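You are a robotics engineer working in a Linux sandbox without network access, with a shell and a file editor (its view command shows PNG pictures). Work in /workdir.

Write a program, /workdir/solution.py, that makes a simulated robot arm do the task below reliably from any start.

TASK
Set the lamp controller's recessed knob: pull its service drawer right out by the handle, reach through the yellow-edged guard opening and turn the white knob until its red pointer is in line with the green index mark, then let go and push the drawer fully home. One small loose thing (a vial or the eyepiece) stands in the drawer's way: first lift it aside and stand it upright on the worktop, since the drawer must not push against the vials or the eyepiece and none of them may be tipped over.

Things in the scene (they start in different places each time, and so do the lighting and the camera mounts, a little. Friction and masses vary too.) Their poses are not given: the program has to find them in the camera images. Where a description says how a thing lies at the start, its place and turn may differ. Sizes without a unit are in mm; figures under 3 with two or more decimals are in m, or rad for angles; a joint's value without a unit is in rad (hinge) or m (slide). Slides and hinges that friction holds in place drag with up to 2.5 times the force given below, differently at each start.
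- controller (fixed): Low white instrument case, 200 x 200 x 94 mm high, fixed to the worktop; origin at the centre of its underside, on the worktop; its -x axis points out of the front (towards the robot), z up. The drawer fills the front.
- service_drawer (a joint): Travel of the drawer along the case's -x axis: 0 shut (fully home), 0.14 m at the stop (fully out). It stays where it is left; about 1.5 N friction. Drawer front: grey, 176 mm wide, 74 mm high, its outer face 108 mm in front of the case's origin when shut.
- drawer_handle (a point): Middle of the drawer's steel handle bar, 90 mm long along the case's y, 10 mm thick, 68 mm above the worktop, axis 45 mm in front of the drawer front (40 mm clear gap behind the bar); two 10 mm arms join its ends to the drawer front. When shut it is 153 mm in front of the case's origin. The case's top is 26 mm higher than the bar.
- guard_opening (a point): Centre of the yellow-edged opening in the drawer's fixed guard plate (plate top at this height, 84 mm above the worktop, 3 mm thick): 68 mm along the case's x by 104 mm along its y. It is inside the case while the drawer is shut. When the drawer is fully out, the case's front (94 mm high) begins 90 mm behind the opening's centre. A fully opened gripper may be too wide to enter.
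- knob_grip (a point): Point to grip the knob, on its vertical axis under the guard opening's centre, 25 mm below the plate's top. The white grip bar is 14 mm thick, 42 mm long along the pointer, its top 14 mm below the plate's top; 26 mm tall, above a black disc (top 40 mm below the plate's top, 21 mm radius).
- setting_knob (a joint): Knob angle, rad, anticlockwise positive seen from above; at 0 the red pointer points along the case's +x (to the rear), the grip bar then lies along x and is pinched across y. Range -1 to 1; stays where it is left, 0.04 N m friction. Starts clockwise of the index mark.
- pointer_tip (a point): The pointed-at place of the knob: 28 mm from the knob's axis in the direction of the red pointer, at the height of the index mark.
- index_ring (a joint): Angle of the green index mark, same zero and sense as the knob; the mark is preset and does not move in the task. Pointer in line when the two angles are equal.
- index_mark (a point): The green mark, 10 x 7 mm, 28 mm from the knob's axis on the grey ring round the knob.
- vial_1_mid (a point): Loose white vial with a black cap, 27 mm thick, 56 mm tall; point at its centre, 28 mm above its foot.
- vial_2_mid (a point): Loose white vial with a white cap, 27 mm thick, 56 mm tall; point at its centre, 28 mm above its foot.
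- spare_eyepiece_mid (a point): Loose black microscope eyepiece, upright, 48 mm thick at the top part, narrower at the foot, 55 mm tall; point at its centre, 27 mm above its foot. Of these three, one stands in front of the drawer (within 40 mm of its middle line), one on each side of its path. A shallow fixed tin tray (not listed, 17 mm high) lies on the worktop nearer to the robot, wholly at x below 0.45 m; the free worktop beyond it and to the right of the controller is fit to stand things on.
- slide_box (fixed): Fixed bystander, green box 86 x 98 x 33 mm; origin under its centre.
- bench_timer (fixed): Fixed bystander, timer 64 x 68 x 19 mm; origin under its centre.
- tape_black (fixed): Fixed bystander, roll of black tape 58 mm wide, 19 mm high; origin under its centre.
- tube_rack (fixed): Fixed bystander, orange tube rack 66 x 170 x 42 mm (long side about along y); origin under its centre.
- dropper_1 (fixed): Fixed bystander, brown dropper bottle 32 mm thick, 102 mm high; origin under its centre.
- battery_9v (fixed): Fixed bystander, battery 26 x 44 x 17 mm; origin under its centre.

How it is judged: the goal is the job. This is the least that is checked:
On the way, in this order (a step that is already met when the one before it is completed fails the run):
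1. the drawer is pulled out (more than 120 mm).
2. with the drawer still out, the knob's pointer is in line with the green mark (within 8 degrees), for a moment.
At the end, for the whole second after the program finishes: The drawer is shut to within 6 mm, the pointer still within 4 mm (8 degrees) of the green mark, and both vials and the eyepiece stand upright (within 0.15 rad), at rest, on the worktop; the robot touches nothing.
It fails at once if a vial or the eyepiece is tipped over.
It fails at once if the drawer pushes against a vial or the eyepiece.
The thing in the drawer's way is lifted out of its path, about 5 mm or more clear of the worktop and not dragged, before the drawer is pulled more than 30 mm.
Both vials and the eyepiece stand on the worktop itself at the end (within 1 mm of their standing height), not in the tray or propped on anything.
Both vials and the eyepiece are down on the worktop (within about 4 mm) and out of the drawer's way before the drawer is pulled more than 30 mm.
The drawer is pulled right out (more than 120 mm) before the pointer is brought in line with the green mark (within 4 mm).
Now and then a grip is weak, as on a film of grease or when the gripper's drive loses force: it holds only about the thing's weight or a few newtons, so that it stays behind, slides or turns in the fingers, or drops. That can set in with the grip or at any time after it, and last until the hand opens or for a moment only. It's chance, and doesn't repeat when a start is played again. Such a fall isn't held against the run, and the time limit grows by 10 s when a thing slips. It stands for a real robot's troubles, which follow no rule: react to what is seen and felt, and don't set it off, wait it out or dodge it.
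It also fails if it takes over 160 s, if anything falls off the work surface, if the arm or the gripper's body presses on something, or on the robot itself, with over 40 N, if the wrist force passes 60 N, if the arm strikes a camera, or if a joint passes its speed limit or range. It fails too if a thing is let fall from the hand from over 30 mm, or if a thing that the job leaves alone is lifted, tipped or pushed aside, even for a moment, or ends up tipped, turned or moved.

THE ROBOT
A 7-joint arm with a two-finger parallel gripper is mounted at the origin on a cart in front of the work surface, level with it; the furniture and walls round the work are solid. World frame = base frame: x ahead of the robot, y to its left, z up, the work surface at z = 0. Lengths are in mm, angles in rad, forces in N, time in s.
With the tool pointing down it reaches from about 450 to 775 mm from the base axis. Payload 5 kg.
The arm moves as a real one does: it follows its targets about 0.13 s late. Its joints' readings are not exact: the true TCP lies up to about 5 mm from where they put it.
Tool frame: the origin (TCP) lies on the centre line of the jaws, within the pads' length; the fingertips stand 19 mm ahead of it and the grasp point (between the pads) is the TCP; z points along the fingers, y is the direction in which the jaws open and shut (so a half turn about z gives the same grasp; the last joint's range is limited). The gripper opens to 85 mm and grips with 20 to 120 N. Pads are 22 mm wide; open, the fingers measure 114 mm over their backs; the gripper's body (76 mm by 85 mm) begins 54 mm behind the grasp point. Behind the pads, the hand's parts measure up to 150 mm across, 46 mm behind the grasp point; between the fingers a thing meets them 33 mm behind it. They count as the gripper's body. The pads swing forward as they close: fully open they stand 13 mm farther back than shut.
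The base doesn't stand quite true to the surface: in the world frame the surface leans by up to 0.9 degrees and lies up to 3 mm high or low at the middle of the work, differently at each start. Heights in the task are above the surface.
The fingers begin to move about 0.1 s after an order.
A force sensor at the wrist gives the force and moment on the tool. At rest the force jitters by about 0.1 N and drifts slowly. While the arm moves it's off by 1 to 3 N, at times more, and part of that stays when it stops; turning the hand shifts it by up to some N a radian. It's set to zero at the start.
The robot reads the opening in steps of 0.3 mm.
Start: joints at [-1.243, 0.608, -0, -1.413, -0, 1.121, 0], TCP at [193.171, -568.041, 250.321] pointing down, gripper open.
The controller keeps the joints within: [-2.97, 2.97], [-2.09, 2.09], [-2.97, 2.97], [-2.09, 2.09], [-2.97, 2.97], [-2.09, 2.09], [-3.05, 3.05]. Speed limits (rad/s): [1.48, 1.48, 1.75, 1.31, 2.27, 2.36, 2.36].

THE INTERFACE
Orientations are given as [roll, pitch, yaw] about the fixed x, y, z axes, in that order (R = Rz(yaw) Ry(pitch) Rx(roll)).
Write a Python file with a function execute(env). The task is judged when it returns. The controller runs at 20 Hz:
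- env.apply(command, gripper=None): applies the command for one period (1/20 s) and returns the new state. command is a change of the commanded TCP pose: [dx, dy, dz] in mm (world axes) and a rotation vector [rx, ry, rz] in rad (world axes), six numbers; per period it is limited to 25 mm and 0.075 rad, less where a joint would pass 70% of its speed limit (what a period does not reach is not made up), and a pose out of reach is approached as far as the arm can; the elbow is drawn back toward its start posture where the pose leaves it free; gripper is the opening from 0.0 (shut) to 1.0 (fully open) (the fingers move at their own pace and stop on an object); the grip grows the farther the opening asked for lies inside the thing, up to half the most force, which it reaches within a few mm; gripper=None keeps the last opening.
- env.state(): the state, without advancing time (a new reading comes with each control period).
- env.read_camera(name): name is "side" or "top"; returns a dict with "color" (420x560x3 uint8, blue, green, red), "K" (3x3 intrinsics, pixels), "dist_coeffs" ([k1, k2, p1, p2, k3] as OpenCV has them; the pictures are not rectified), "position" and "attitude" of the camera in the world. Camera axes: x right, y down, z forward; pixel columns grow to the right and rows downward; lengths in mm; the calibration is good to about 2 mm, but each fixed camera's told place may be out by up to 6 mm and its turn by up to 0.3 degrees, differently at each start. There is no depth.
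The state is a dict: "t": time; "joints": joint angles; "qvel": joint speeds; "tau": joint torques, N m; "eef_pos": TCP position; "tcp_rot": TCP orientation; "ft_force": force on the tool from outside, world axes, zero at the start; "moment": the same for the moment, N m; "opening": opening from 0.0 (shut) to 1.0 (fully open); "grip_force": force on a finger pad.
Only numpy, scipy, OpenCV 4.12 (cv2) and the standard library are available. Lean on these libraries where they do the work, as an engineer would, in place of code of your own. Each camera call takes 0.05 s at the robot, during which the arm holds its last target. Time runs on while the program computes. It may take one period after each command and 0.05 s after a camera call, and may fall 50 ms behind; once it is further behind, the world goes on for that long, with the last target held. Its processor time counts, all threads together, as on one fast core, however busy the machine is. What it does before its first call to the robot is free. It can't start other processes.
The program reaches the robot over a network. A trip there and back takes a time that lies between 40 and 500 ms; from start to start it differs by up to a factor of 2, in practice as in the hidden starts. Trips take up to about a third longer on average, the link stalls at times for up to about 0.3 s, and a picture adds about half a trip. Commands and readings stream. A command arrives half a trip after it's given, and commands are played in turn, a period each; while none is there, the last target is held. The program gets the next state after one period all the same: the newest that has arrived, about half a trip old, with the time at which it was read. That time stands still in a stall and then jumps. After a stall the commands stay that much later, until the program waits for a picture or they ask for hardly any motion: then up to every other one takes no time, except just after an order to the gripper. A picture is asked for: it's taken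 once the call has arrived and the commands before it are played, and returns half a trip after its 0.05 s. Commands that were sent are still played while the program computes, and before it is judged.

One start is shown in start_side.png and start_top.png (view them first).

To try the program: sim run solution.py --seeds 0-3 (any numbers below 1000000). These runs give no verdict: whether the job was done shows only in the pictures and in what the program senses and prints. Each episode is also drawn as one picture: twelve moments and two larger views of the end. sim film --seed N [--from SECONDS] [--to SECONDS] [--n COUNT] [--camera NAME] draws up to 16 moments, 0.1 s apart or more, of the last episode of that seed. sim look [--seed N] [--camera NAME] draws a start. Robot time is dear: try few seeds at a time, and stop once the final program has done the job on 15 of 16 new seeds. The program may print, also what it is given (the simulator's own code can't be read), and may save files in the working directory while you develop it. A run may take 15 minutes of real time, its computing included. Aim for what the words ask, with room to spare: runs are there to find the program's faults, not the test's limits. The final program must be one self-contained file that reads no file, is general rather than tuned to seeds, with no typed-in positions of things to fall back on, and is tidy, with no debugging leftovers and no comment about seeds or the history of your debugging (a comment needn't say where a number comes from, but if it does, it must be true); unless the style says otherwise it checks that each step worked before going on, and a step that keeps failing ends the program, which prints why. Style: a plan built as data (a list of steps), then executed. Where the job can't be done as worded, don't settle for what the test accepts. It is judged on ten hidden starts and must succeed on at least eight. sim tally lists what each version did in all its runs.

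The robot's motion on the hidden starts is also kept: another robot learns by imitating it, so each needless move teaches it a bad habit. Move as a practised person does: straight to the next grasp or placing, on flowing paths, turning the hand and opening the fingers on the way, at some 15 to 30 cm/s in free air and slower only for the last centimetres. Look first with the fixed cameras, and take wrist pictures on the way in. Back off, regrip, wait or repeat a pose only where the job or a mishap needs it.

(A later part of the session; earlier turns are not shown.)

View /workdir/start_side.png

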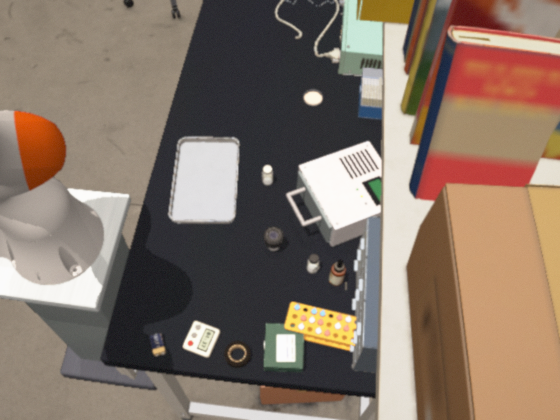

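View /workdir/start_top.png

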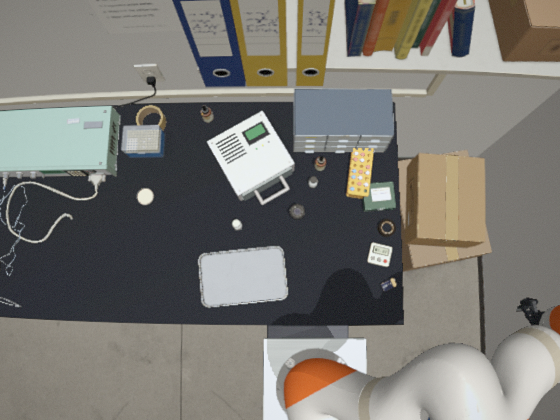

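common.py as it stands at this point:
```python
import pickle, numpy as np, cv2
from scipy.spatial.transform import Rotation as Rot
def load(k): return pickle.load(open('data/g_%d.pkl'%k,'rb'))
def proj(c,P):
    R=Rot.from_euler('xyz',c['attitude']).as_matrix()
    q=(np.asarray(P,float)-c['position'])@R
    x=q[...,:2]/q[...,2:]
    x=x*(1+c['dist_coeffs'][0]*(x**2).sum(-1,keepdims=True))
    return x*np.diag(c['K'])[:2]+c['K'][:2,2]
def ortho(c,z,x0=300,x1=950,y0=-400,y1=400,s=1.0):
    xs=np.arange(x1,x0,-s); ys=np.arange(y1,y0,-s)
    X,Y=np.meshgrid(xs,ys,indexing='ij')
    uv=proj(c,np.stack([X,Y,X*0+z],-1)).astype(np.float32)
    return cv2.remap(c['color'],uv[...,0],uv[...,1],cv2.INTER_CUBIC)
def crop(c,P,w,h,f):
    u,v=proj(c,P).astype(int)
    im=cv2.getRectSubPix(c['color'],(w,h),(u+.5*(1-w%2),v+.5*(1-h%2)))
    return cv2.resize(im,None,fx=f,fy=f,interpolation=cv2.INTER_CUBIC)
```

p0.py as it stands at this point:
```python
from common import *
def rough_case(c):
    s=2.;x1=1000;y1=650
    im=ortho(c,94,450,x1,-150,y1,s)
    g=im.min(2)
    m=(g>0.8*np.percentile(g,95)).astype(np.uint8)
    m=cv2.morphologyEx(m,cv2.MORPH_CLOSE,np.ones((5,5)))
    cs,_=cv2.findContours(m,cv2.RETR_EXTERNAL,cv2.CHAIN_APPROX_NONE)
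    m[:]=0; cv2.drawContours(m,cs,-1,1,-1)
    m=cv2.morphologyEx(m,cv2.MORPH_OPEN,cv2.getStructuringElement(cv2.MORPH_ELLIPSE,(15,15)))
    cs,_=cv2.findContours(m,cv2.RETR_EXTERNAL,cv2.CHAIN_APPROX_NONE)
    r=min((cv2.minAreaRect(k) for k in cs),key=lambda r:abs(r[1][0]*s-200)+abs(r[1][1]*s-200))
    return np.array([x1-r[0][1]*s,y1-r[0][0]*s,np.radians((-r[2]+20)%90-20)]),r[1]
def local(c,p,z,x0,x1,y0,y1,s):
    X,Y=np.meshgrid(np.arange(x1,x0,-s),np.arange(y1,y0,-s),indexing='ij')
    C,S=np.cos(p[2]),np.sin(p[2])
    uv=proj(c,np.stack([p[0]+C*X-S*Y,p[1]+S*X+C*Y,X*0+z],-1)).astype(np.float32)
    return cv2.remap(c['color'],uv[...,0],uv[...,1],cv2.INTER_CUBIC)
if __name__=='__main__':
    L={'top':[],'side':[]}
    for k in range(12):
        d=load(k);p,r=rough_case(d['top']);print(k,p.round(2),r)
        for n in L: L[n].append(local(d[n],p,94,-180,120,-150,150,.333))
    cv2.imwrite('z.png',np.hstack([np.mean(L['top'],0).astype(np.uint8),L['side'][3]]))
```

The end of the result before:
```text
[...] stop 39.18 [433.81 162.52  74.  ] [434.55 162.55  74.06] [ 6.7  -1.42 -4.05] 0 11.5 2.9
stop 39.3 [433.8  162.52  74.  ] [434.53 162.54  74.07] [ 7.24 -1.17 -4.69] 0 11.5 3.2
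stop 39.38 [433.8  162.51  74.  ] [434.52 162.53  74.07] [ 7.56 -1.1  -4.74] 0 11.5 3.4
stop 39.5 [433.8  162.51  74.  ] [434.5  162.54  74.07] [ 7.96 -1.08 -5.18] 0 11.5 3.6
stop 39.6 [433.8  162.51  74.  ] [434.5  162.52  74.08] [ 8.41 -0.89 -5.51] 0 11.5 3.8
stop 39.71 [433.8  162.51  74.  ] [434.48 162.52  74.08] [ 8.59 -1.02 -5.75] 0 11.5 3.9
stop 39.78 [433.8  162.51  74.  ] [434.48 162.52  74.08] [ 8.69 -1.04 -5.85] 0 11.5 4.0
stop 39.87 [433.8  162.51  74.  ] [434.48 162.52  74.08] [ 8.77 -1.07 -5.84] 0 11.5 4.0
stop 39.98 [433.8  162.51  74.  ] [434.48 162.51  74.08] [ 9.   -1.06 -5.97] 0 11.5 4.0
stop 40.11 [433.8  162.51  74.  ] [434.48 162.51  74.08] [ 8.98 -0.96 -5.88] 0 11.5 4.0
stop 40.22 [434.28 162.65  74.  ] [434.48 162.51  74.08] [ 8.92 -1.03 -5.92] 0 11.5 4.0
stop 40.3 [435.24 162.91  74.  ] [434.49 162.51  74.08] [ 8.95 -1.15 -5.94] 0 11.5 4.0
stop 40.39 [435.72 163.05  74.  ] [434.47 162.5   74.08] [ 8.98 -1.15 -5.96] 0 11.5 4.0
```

```bash
cd /workdir; python3 -c "
from common import *
from p0 import local
log,p=pickle.load(open('data/ex2.pkl','rb'))
ims=[]
g=lambda im:(255*(im/255.)**.8).astype(np.uint8)
for t,n in (('out2','side'),('hk','side'),('away','side'),('away','top'),('hh','side'),('out','top')):
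    ims.append(g(crop(p[t][n],[537,190,60],*((90,90,7) if t!='hh' else (210,210,3)))))
cv2.imwrite('z.png',np.vstack([np.hstack(ims[:3]),np.hstack(ims[3:])]))
log,p=pickle.load(open('data/ex2a.pkl','rb'))
ims=[]
for t in 'abcd':
    c=p[t]['side'];P=p[t]['cmd'][:3]
    ims.append(g(crop(c,P+[0,0,180],100,110,5)))
cv2.imwrite('z2.png',np.hstack(ims))
"
```

View /workdir/z.png

View /workdir/z2.png

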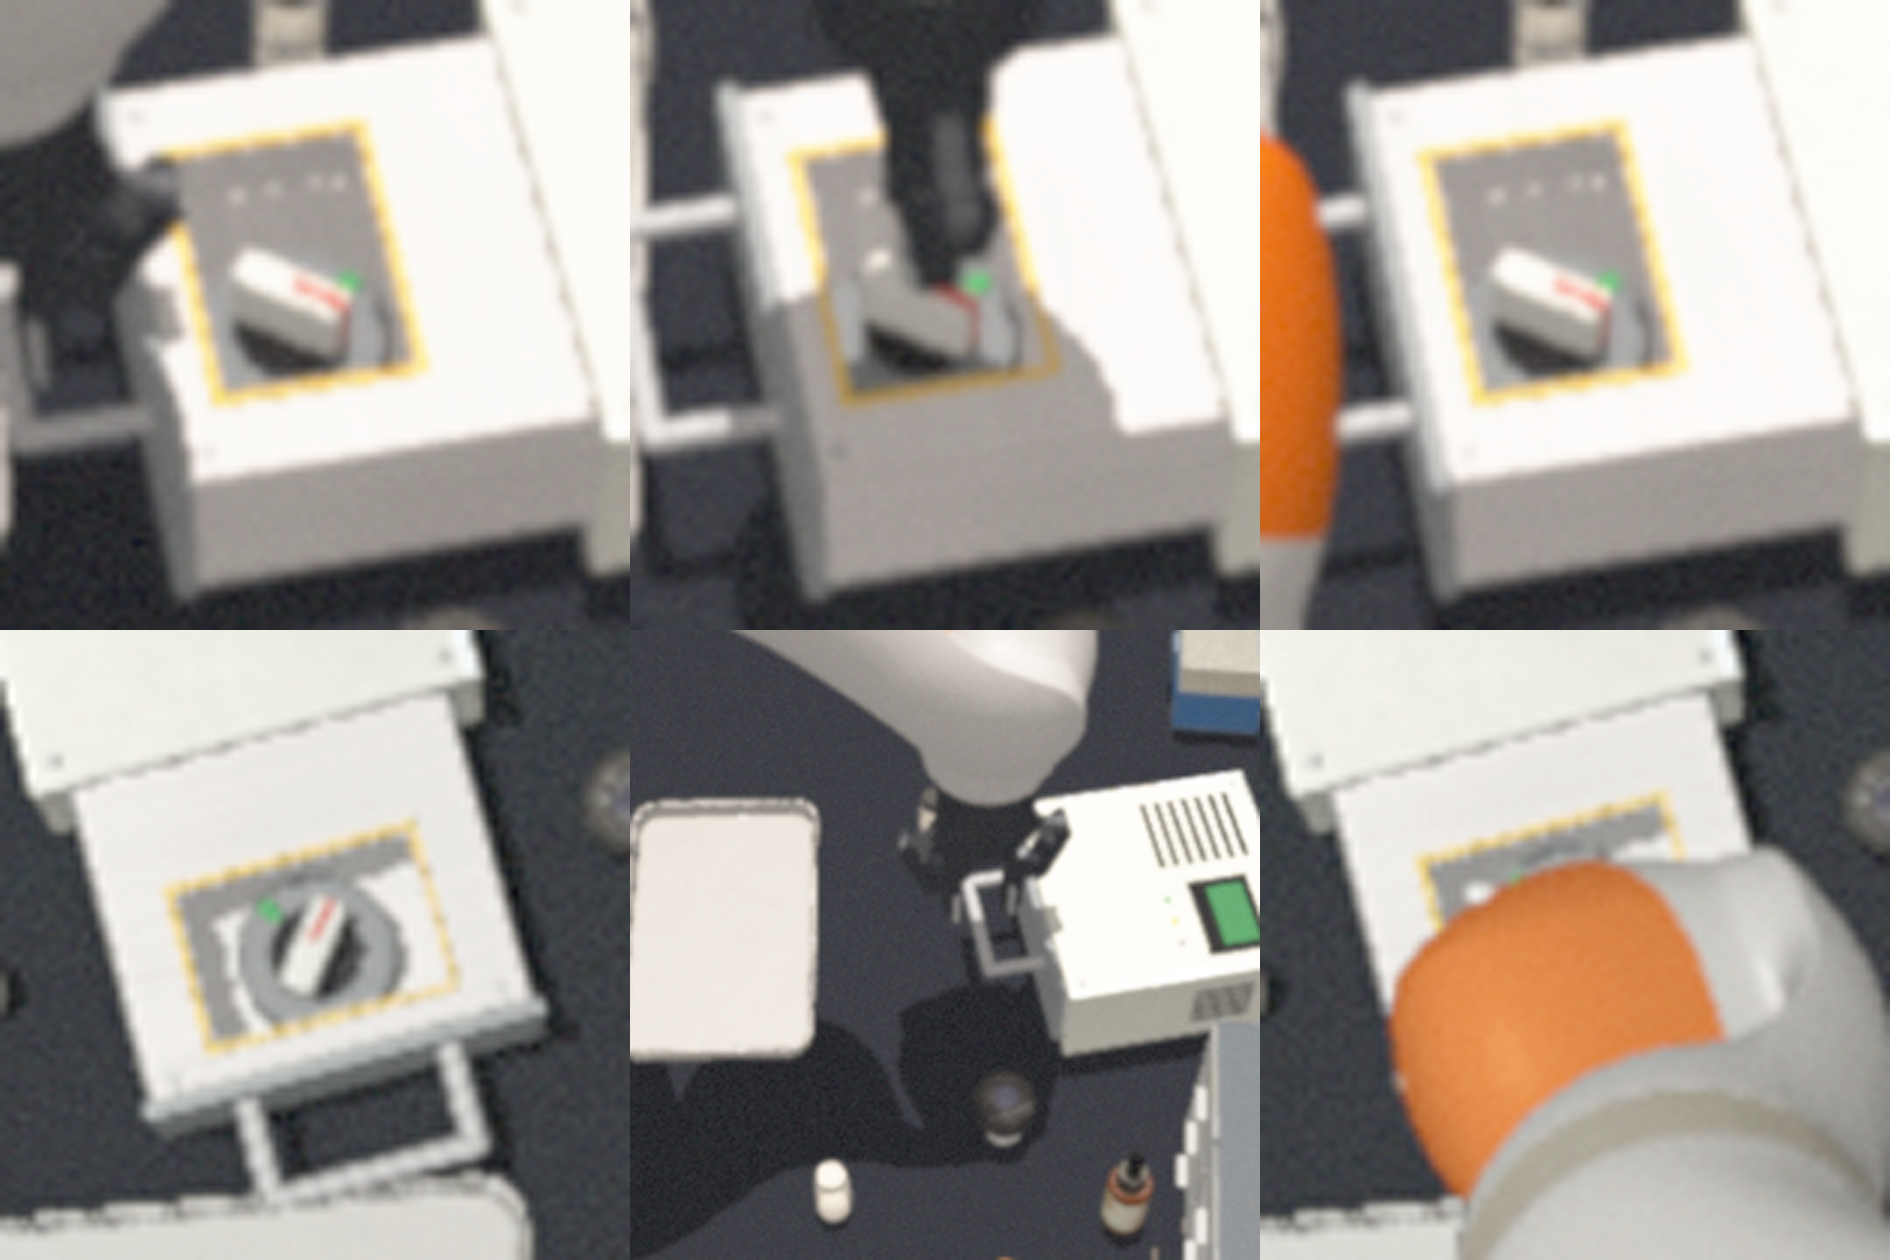

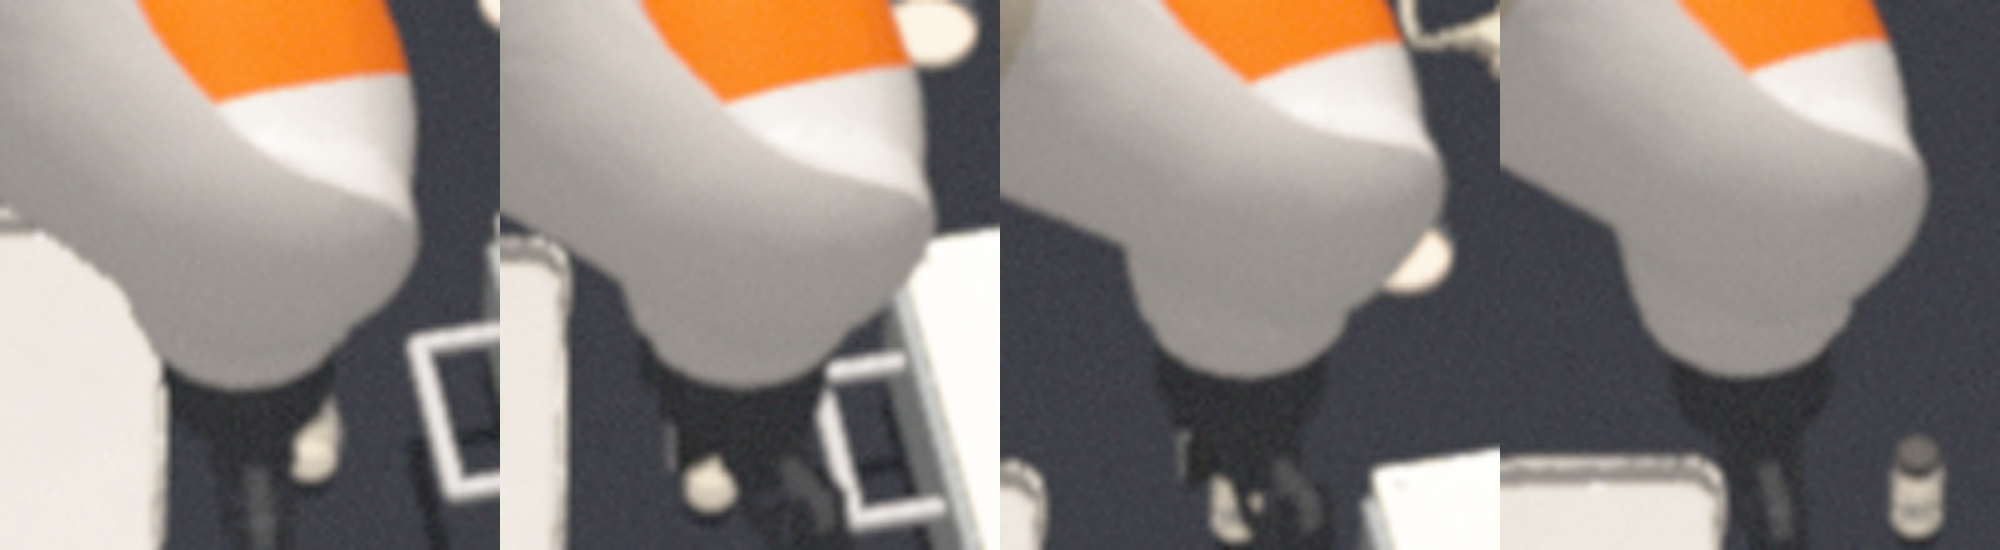

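```bash
cd /workdir; cat > vis.py <<'E'
import itertools

import cv2
import numpy as np
from scipy.ndimage import map_coordinates
from scipy.optimize import least_squares
from scipy.spatial.transform import Rotation


def heading(angle):
    return np.array([np.cos(angle), np.sin(angle)])


def placed(points, xy, yaw=0.0):
    """Points of a body, moved to stand at xy and turned by yaw."""
    c, s = heading(yaw)
    return np.asarray(points, float) @ np.array([[c, s, 0], [-s, c, 0], [0, 0, 1]]) + [*xy, 0]


def box(xs, ys, zs):
    return np.array(list(itertools.product(xs, ys, zs)), float)


def turned(*rings):
    """Points on a round solid given as (radius, height) rings."""
    around = heading(np.linspace(0, 2 * np.pi, 20, endpoint=False)).T
    return np.vstack([np.c_[r * around, np.full(len(around), z)] for r, z in rings])


class Picture:
    """A camera picture with its calibration; `shift` corrects the camera's told place."""

    FINE = 5
    BLUR = 0.7

    def __init__(self, shot, shift=(0.0, 0.0)):
        self.image = shot["color"].astype(np.float32)
        self.K = np.asarray(shot["K"], float)
        self.dist = np.asarray(shot["dist_coeffs"], float)
        self.position = np.asarray(shot["position"], float) + [*shift, 0]
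        self.to_camera = Rotation.from_euler("xyz", shot["attitude"]).as_matrix().T

    def project(self, points):
        seen = (np.asarray(points, float).reshape(-1, 3) - self.position) @ self.to_camera.T
        return cv2.projectPoints(seen, np.zeros(3), np.zeros(3), self.K, self.dist)[0][:, 0]

    def plan(self, centre, z, half, step, yaw=0.0, image=None):
        """The picture laid on the level plane at z: columns run along yaw, rows to its left."""
        u, v = np.r_[heading(yaw), 0] * step, np.r_[heading(yaw + np.pi / 2), 0] * step
        corner = np.r_[centre, z] - half[0] * u - half[1] * v
        rays = self.to_camera @ np.c_[u, v, corner - self.position]
        maps = cv2.initUndistortRectifyMap(self.K, self.dist, None, np.linalg.inv(rays),
                                           (2 * half[0] + 1, 2 * half[1] + 1), cv2.CV_32FC1)
        return cv2.remap(self.image if image is None else image, *maps, cv2.INTER_LINEAR)

    def cover(self, layers, window):
        """How much of each pixel in the window the background and each layer fills."""
        x, y, w, h = window
        solids = [(k, solid) for k, layer in enumerate(layers, 1) for solid in layer]
        pixels = (self.project(np.vstack([s for _, s in solids])) - [x, y] + 0.5) * self.FINE - 0.5
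        outlines = np.split(np.rint(pixels * 16).astype(np.int32), np.cumsum([len(s) for _, s in solids]))
        labels = np.zeros((h * self.FINE, w * self.FINE), np.uint8)
        for (k, _), outline in zip(solids, outlines):
            cv2.fillConvexPoly(labels, cv2.convexHull(outline), k, shift=4)
        shares = [cv2.resize(cv2.compare(labels, k, cv2.CMP_EQ), (w, h), interpolation=cv2.INTER_AREA)
                  for k in range(len(layers) + 1)]
        return cv2.GaussianBlur(np.dstack(shares).astype(np.float32) / 255, (5, 5), self.BLUR)


class Patch:
    """The pixels on and round some solids, to be explained by a model's layers."""

    def __init__(self, picture, solids, margin, channels=np.eye(3)):
        self.picture = picture
        outline = picture.project(np.vstack(solids))
        low = np.maximum(np.floor(outline.min(0)).astype(int) - margin - 2, 0)
        high = np.minimum(np.ceil(outline.max(0)).astype(int) + margin + 3, picture.image.shape[1::-1])
        self.window = (*low, *(high - low))
        inside = (picture.cover([solids], self.window)[..., 1] > 0.4).astype(np.uint8)
        disc = cv2.getStructuringElement(cv2.MORPH_ELLIPSE, (2 * margin + 1,) * 2)
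        self.mask = cv2.dilate(inside, disc) > 0
        self.values = picture.image[low[1]:high[1], low[0]:high[0]][self.mask] @ np.transpose(channels)

    def explain(self, layers):
        """Best colour for each layer, and what the layers leave unexplained."""
        shares = self.picture.cover(layers, self.window)[self.mask].astype(float)
        prior = 1e-2 * np.eye(shares.shape[1])
        mean = self.values.mean(0)
        colours = np.linalg.solve(shares.T @ shares + prior, shares.T @ (self.values - mean)) + mean
        return colours, self.values - shares @ colours


def fit(patches, model, start, steps, rounds=6):
    """Refine a model's parameters on the patches; also returns the share of variance explained."""
    start, steps = np.asarray(start, float), np.asarray(steps, float)

    def misfit(u):
        layers = model(start + u * steps)
        return np.concatenate([patch.explain(layers)[1].ravel() for patch in patches])

    def slopes(u):
        return np.column_stack([(misfit(u + e) - misfit(u - e)) / 2 for e in np.eye(len(u))])

    best = least_squares(misfit, np.zeros(len(start)), slopes, max_nfev=rounds, ftol=2e-3, x_scale=4.0)
    spread = sum(len(patch.values) * patch.values.var(0).sum() for patch in patches)
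    return start + best.x * steps, 1 - 2 * best.cost / spread


CASE_TOP = 94.0
HANDLE_X, HANDLE_Z = -153.0, 68.0

def drawer_layers(travel):
    front = -108 - travel
    bar = HANDLE_X - travel
    z = (HANDLE_Z - 3.5, HANDLE_Z + 3.5)
    return [[box((front, front + 6), (-88, 88), (14, 88))],
            [box((front, front + 6), (-88, 88), (88,))],
            [box((bar - 4.5, bar + 4.5), (-49, 49), z)] + [box((bar, front), (y - 4.5, y + 4.5), z) for y in (-45, 45)]]

SQ=(-100,100)
CASE = [[box(SQ, SQ, (0, CASE_TOP))], [box(SQ, (-100,), (0, CASE_TOP))],
        [box(SQ, SQ, (CASE_TOP,))],
        [box((22, 70), (-80, -8), (CASE_TOP + 1,))],
        [box((34, 66), (-73, -13), (CASE_TOP + 1,))],
        [box((x - 2, x + 2), (12, 80), (CASE_TOP,)) for x in range(6, 79, 12)]]

def posed(layers, xy, yaw=0.0):
    return [[placed(solid, xy, yaw) for solid in layer] for layer in layers]

def case_model(pose):
    d=drawer_layers(0)
    return posed(CASE[:2]+d[:2]+CASE[2:]+d[2:], pose[:2], pose[2])

def find_case(top):
    step, half, centre = 5.0, (70, 120), np.array([650.0, 0.0])
    plan = cv2.GaussianBlur(top.plan(centre, CASE_TOP, half, step).min(2), (0, 0), 0.8)
    best = (-1, None)
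    for yaw in np.arange(-1.2, 1.2, 0.06):
        sketch = np.zeros((61, 61), np.float32)
        for layer, grey in zip(CASE[2:], (1.0, 0.0, 0.2, 0.6)):
            for solid in layer:
                corners = np.rint((placed(solid, (0, 0), yaw)[:, :2] / step + 30) * 16).astype(np.int32)
                cv2.fillConvexPoly(sketch, cv2.convexHull(corners), grey, shift=4)
        _, score, _, at = cv2.minMaxLoc(cv2.matchTemplate(plan, sketch, cv2.TM_CCOEFF_NORMED))
        best = max(best, (score, (*(centre + (np.add(at, 30) - half) * step), yaw)))
    return best
E
cat > t1.py <<'E'
from vis import *
from common import load
import time
np.set_printoptions(precision=3,suppress=True,linewidth=200)
def show(p,layers,f=6):
    col,res=p.explain(layers);x,y,w,h=p.window
    a=p.picture.image[y:y+h,x:x+w].copy(); b=a*0; b[p.mask]=p.values-res; c=a*0+128; c[p.mask]=128+res*2
    return cv2.resize(np.clip(np.hstack([a,b,c]),0,255).astype(np.uint8),None,fx=f,fy=f,interpolation=cv2.INTER_NEAREST)
def stack(ims):
    W=max(i.shape[1] for i in ims); return np.vstack([np.pad(i,((0,4),(0,W-i.shape[1]),(0,0))) for i in ims])
if __name__=='__main__':
  ims=[]
  for k in range(12):
    d=load(k);t=time.process_time();top=Picture(d['top']);side=Picture(d['side'])
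    sc,p0=find_case(top);t1=time.process_time()
    pt=Patch(top,[placed(s,p0[:2],p0[2]) for s in (CASE[0][0],box((-158,-100),(-50,50),(68,)))],3)
    p,q=fit([pt],case_model,p0,(1,1,.01));t2=time.process_time()
    ps=Patch(side,[placed(s,p[:2],p[2]) for s in (box((-100,-20),SQ,(94,)),box((-158,-100),(-50,50),(68,)))],6)
    p2,q2=fit([ps],case_model,p,(1,1,.01),8);t3=time.process_time()
    print(k,round(sc,2),p,p-p0,round(q,3),p2-p,round(q2,3),np.diff([t,t1,t2,t3]))
    if k in(1,10): ims+=[show(pt,case_model(p),4),show(ps,case_model(p2),4)]
  cv2.imwrite('z.png',stack(ims))
E
OMP_NUM_THREADS=1 OPENBLAS_NUM_THREADS=1 python3 t1.py
```

View /workdir/z.png

```text
0 0.93 [720.701 241.885   0.27 ] [ 0.701  1.885 -0.03 ] 0.964 [-8.895  6.593  0.003] 0.978 [0.024 0.155 0.199]
1 0.93 [713.626 288.099   0.648] [-1.374  3.099 -0.012] 0.978 [  8.369 -11.678  -0.003] 0.995 [0.026 0.18  0.26 ]
2 0.94 [700.849 262.755   0.351] [ 0.849  2.755 -0.009] 0.965 [-2.458  6.96   0.005] 0.979 [0.023 0.14  0.173]
3 0.93 [673.924 258.889   0.625] [ 3.924 -1.111  0.025] 0.965 [ 4.304  0.805 -0.005] 0.989 [0.025 0.201 0.201]
4 0.93 [694.593 237.22    0.334] [-0.407  2.22  -0.026] 0.971 [ 3.96  -0.346 -0.003] 0.987 [0.023 0.191 0.148]
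5 0.94 [711.66  246.621   0.223] [ 1.66   1.621 -0.017] 0.975 [-1.563  6.71   0.01 ] 0.975 [0.023 0.138 0.151]
6 0.93 [711.229 247.163   0.404] [ 1.229  2.163 -0.016] 0.977 [ 5.068  8.065 -0.008] 0.988 [0.022 0.114 0.178]
7 0.94 [708.74  274.733   0.244] [ 3.74  -0.267  0.004] 0.965 [-7.104  4.679 -0.001] 0.974 [0.024 0.171 0.134]
8 0.91 [702.576 355.415   0.543] [2.576 0.415 0.003] 0.967 [ 2.578 -7.207 -0.013] 0.964 [0.022 0.187 0.156]
9 0.92 [725.592 247.966   0.639] [ 0.592  2.966 -0.021] 0.974 [-11.215   1.852  -0.008] 0.976 [0.024 0.157 0.293]
10 0.92 [704.399 194.888   0.208] [-0.601 -0.112  0.028] 0.977 [-2.342  9.108  0.004] 0.987 [0.026 0.15  0.227]
11 0.93 [684.332 278.657   0.281] [-0.668 -1.343 -0.019] 0.971 [11.878  3.787  0.003] 0.99 [0.028 0.156 0.226]
```

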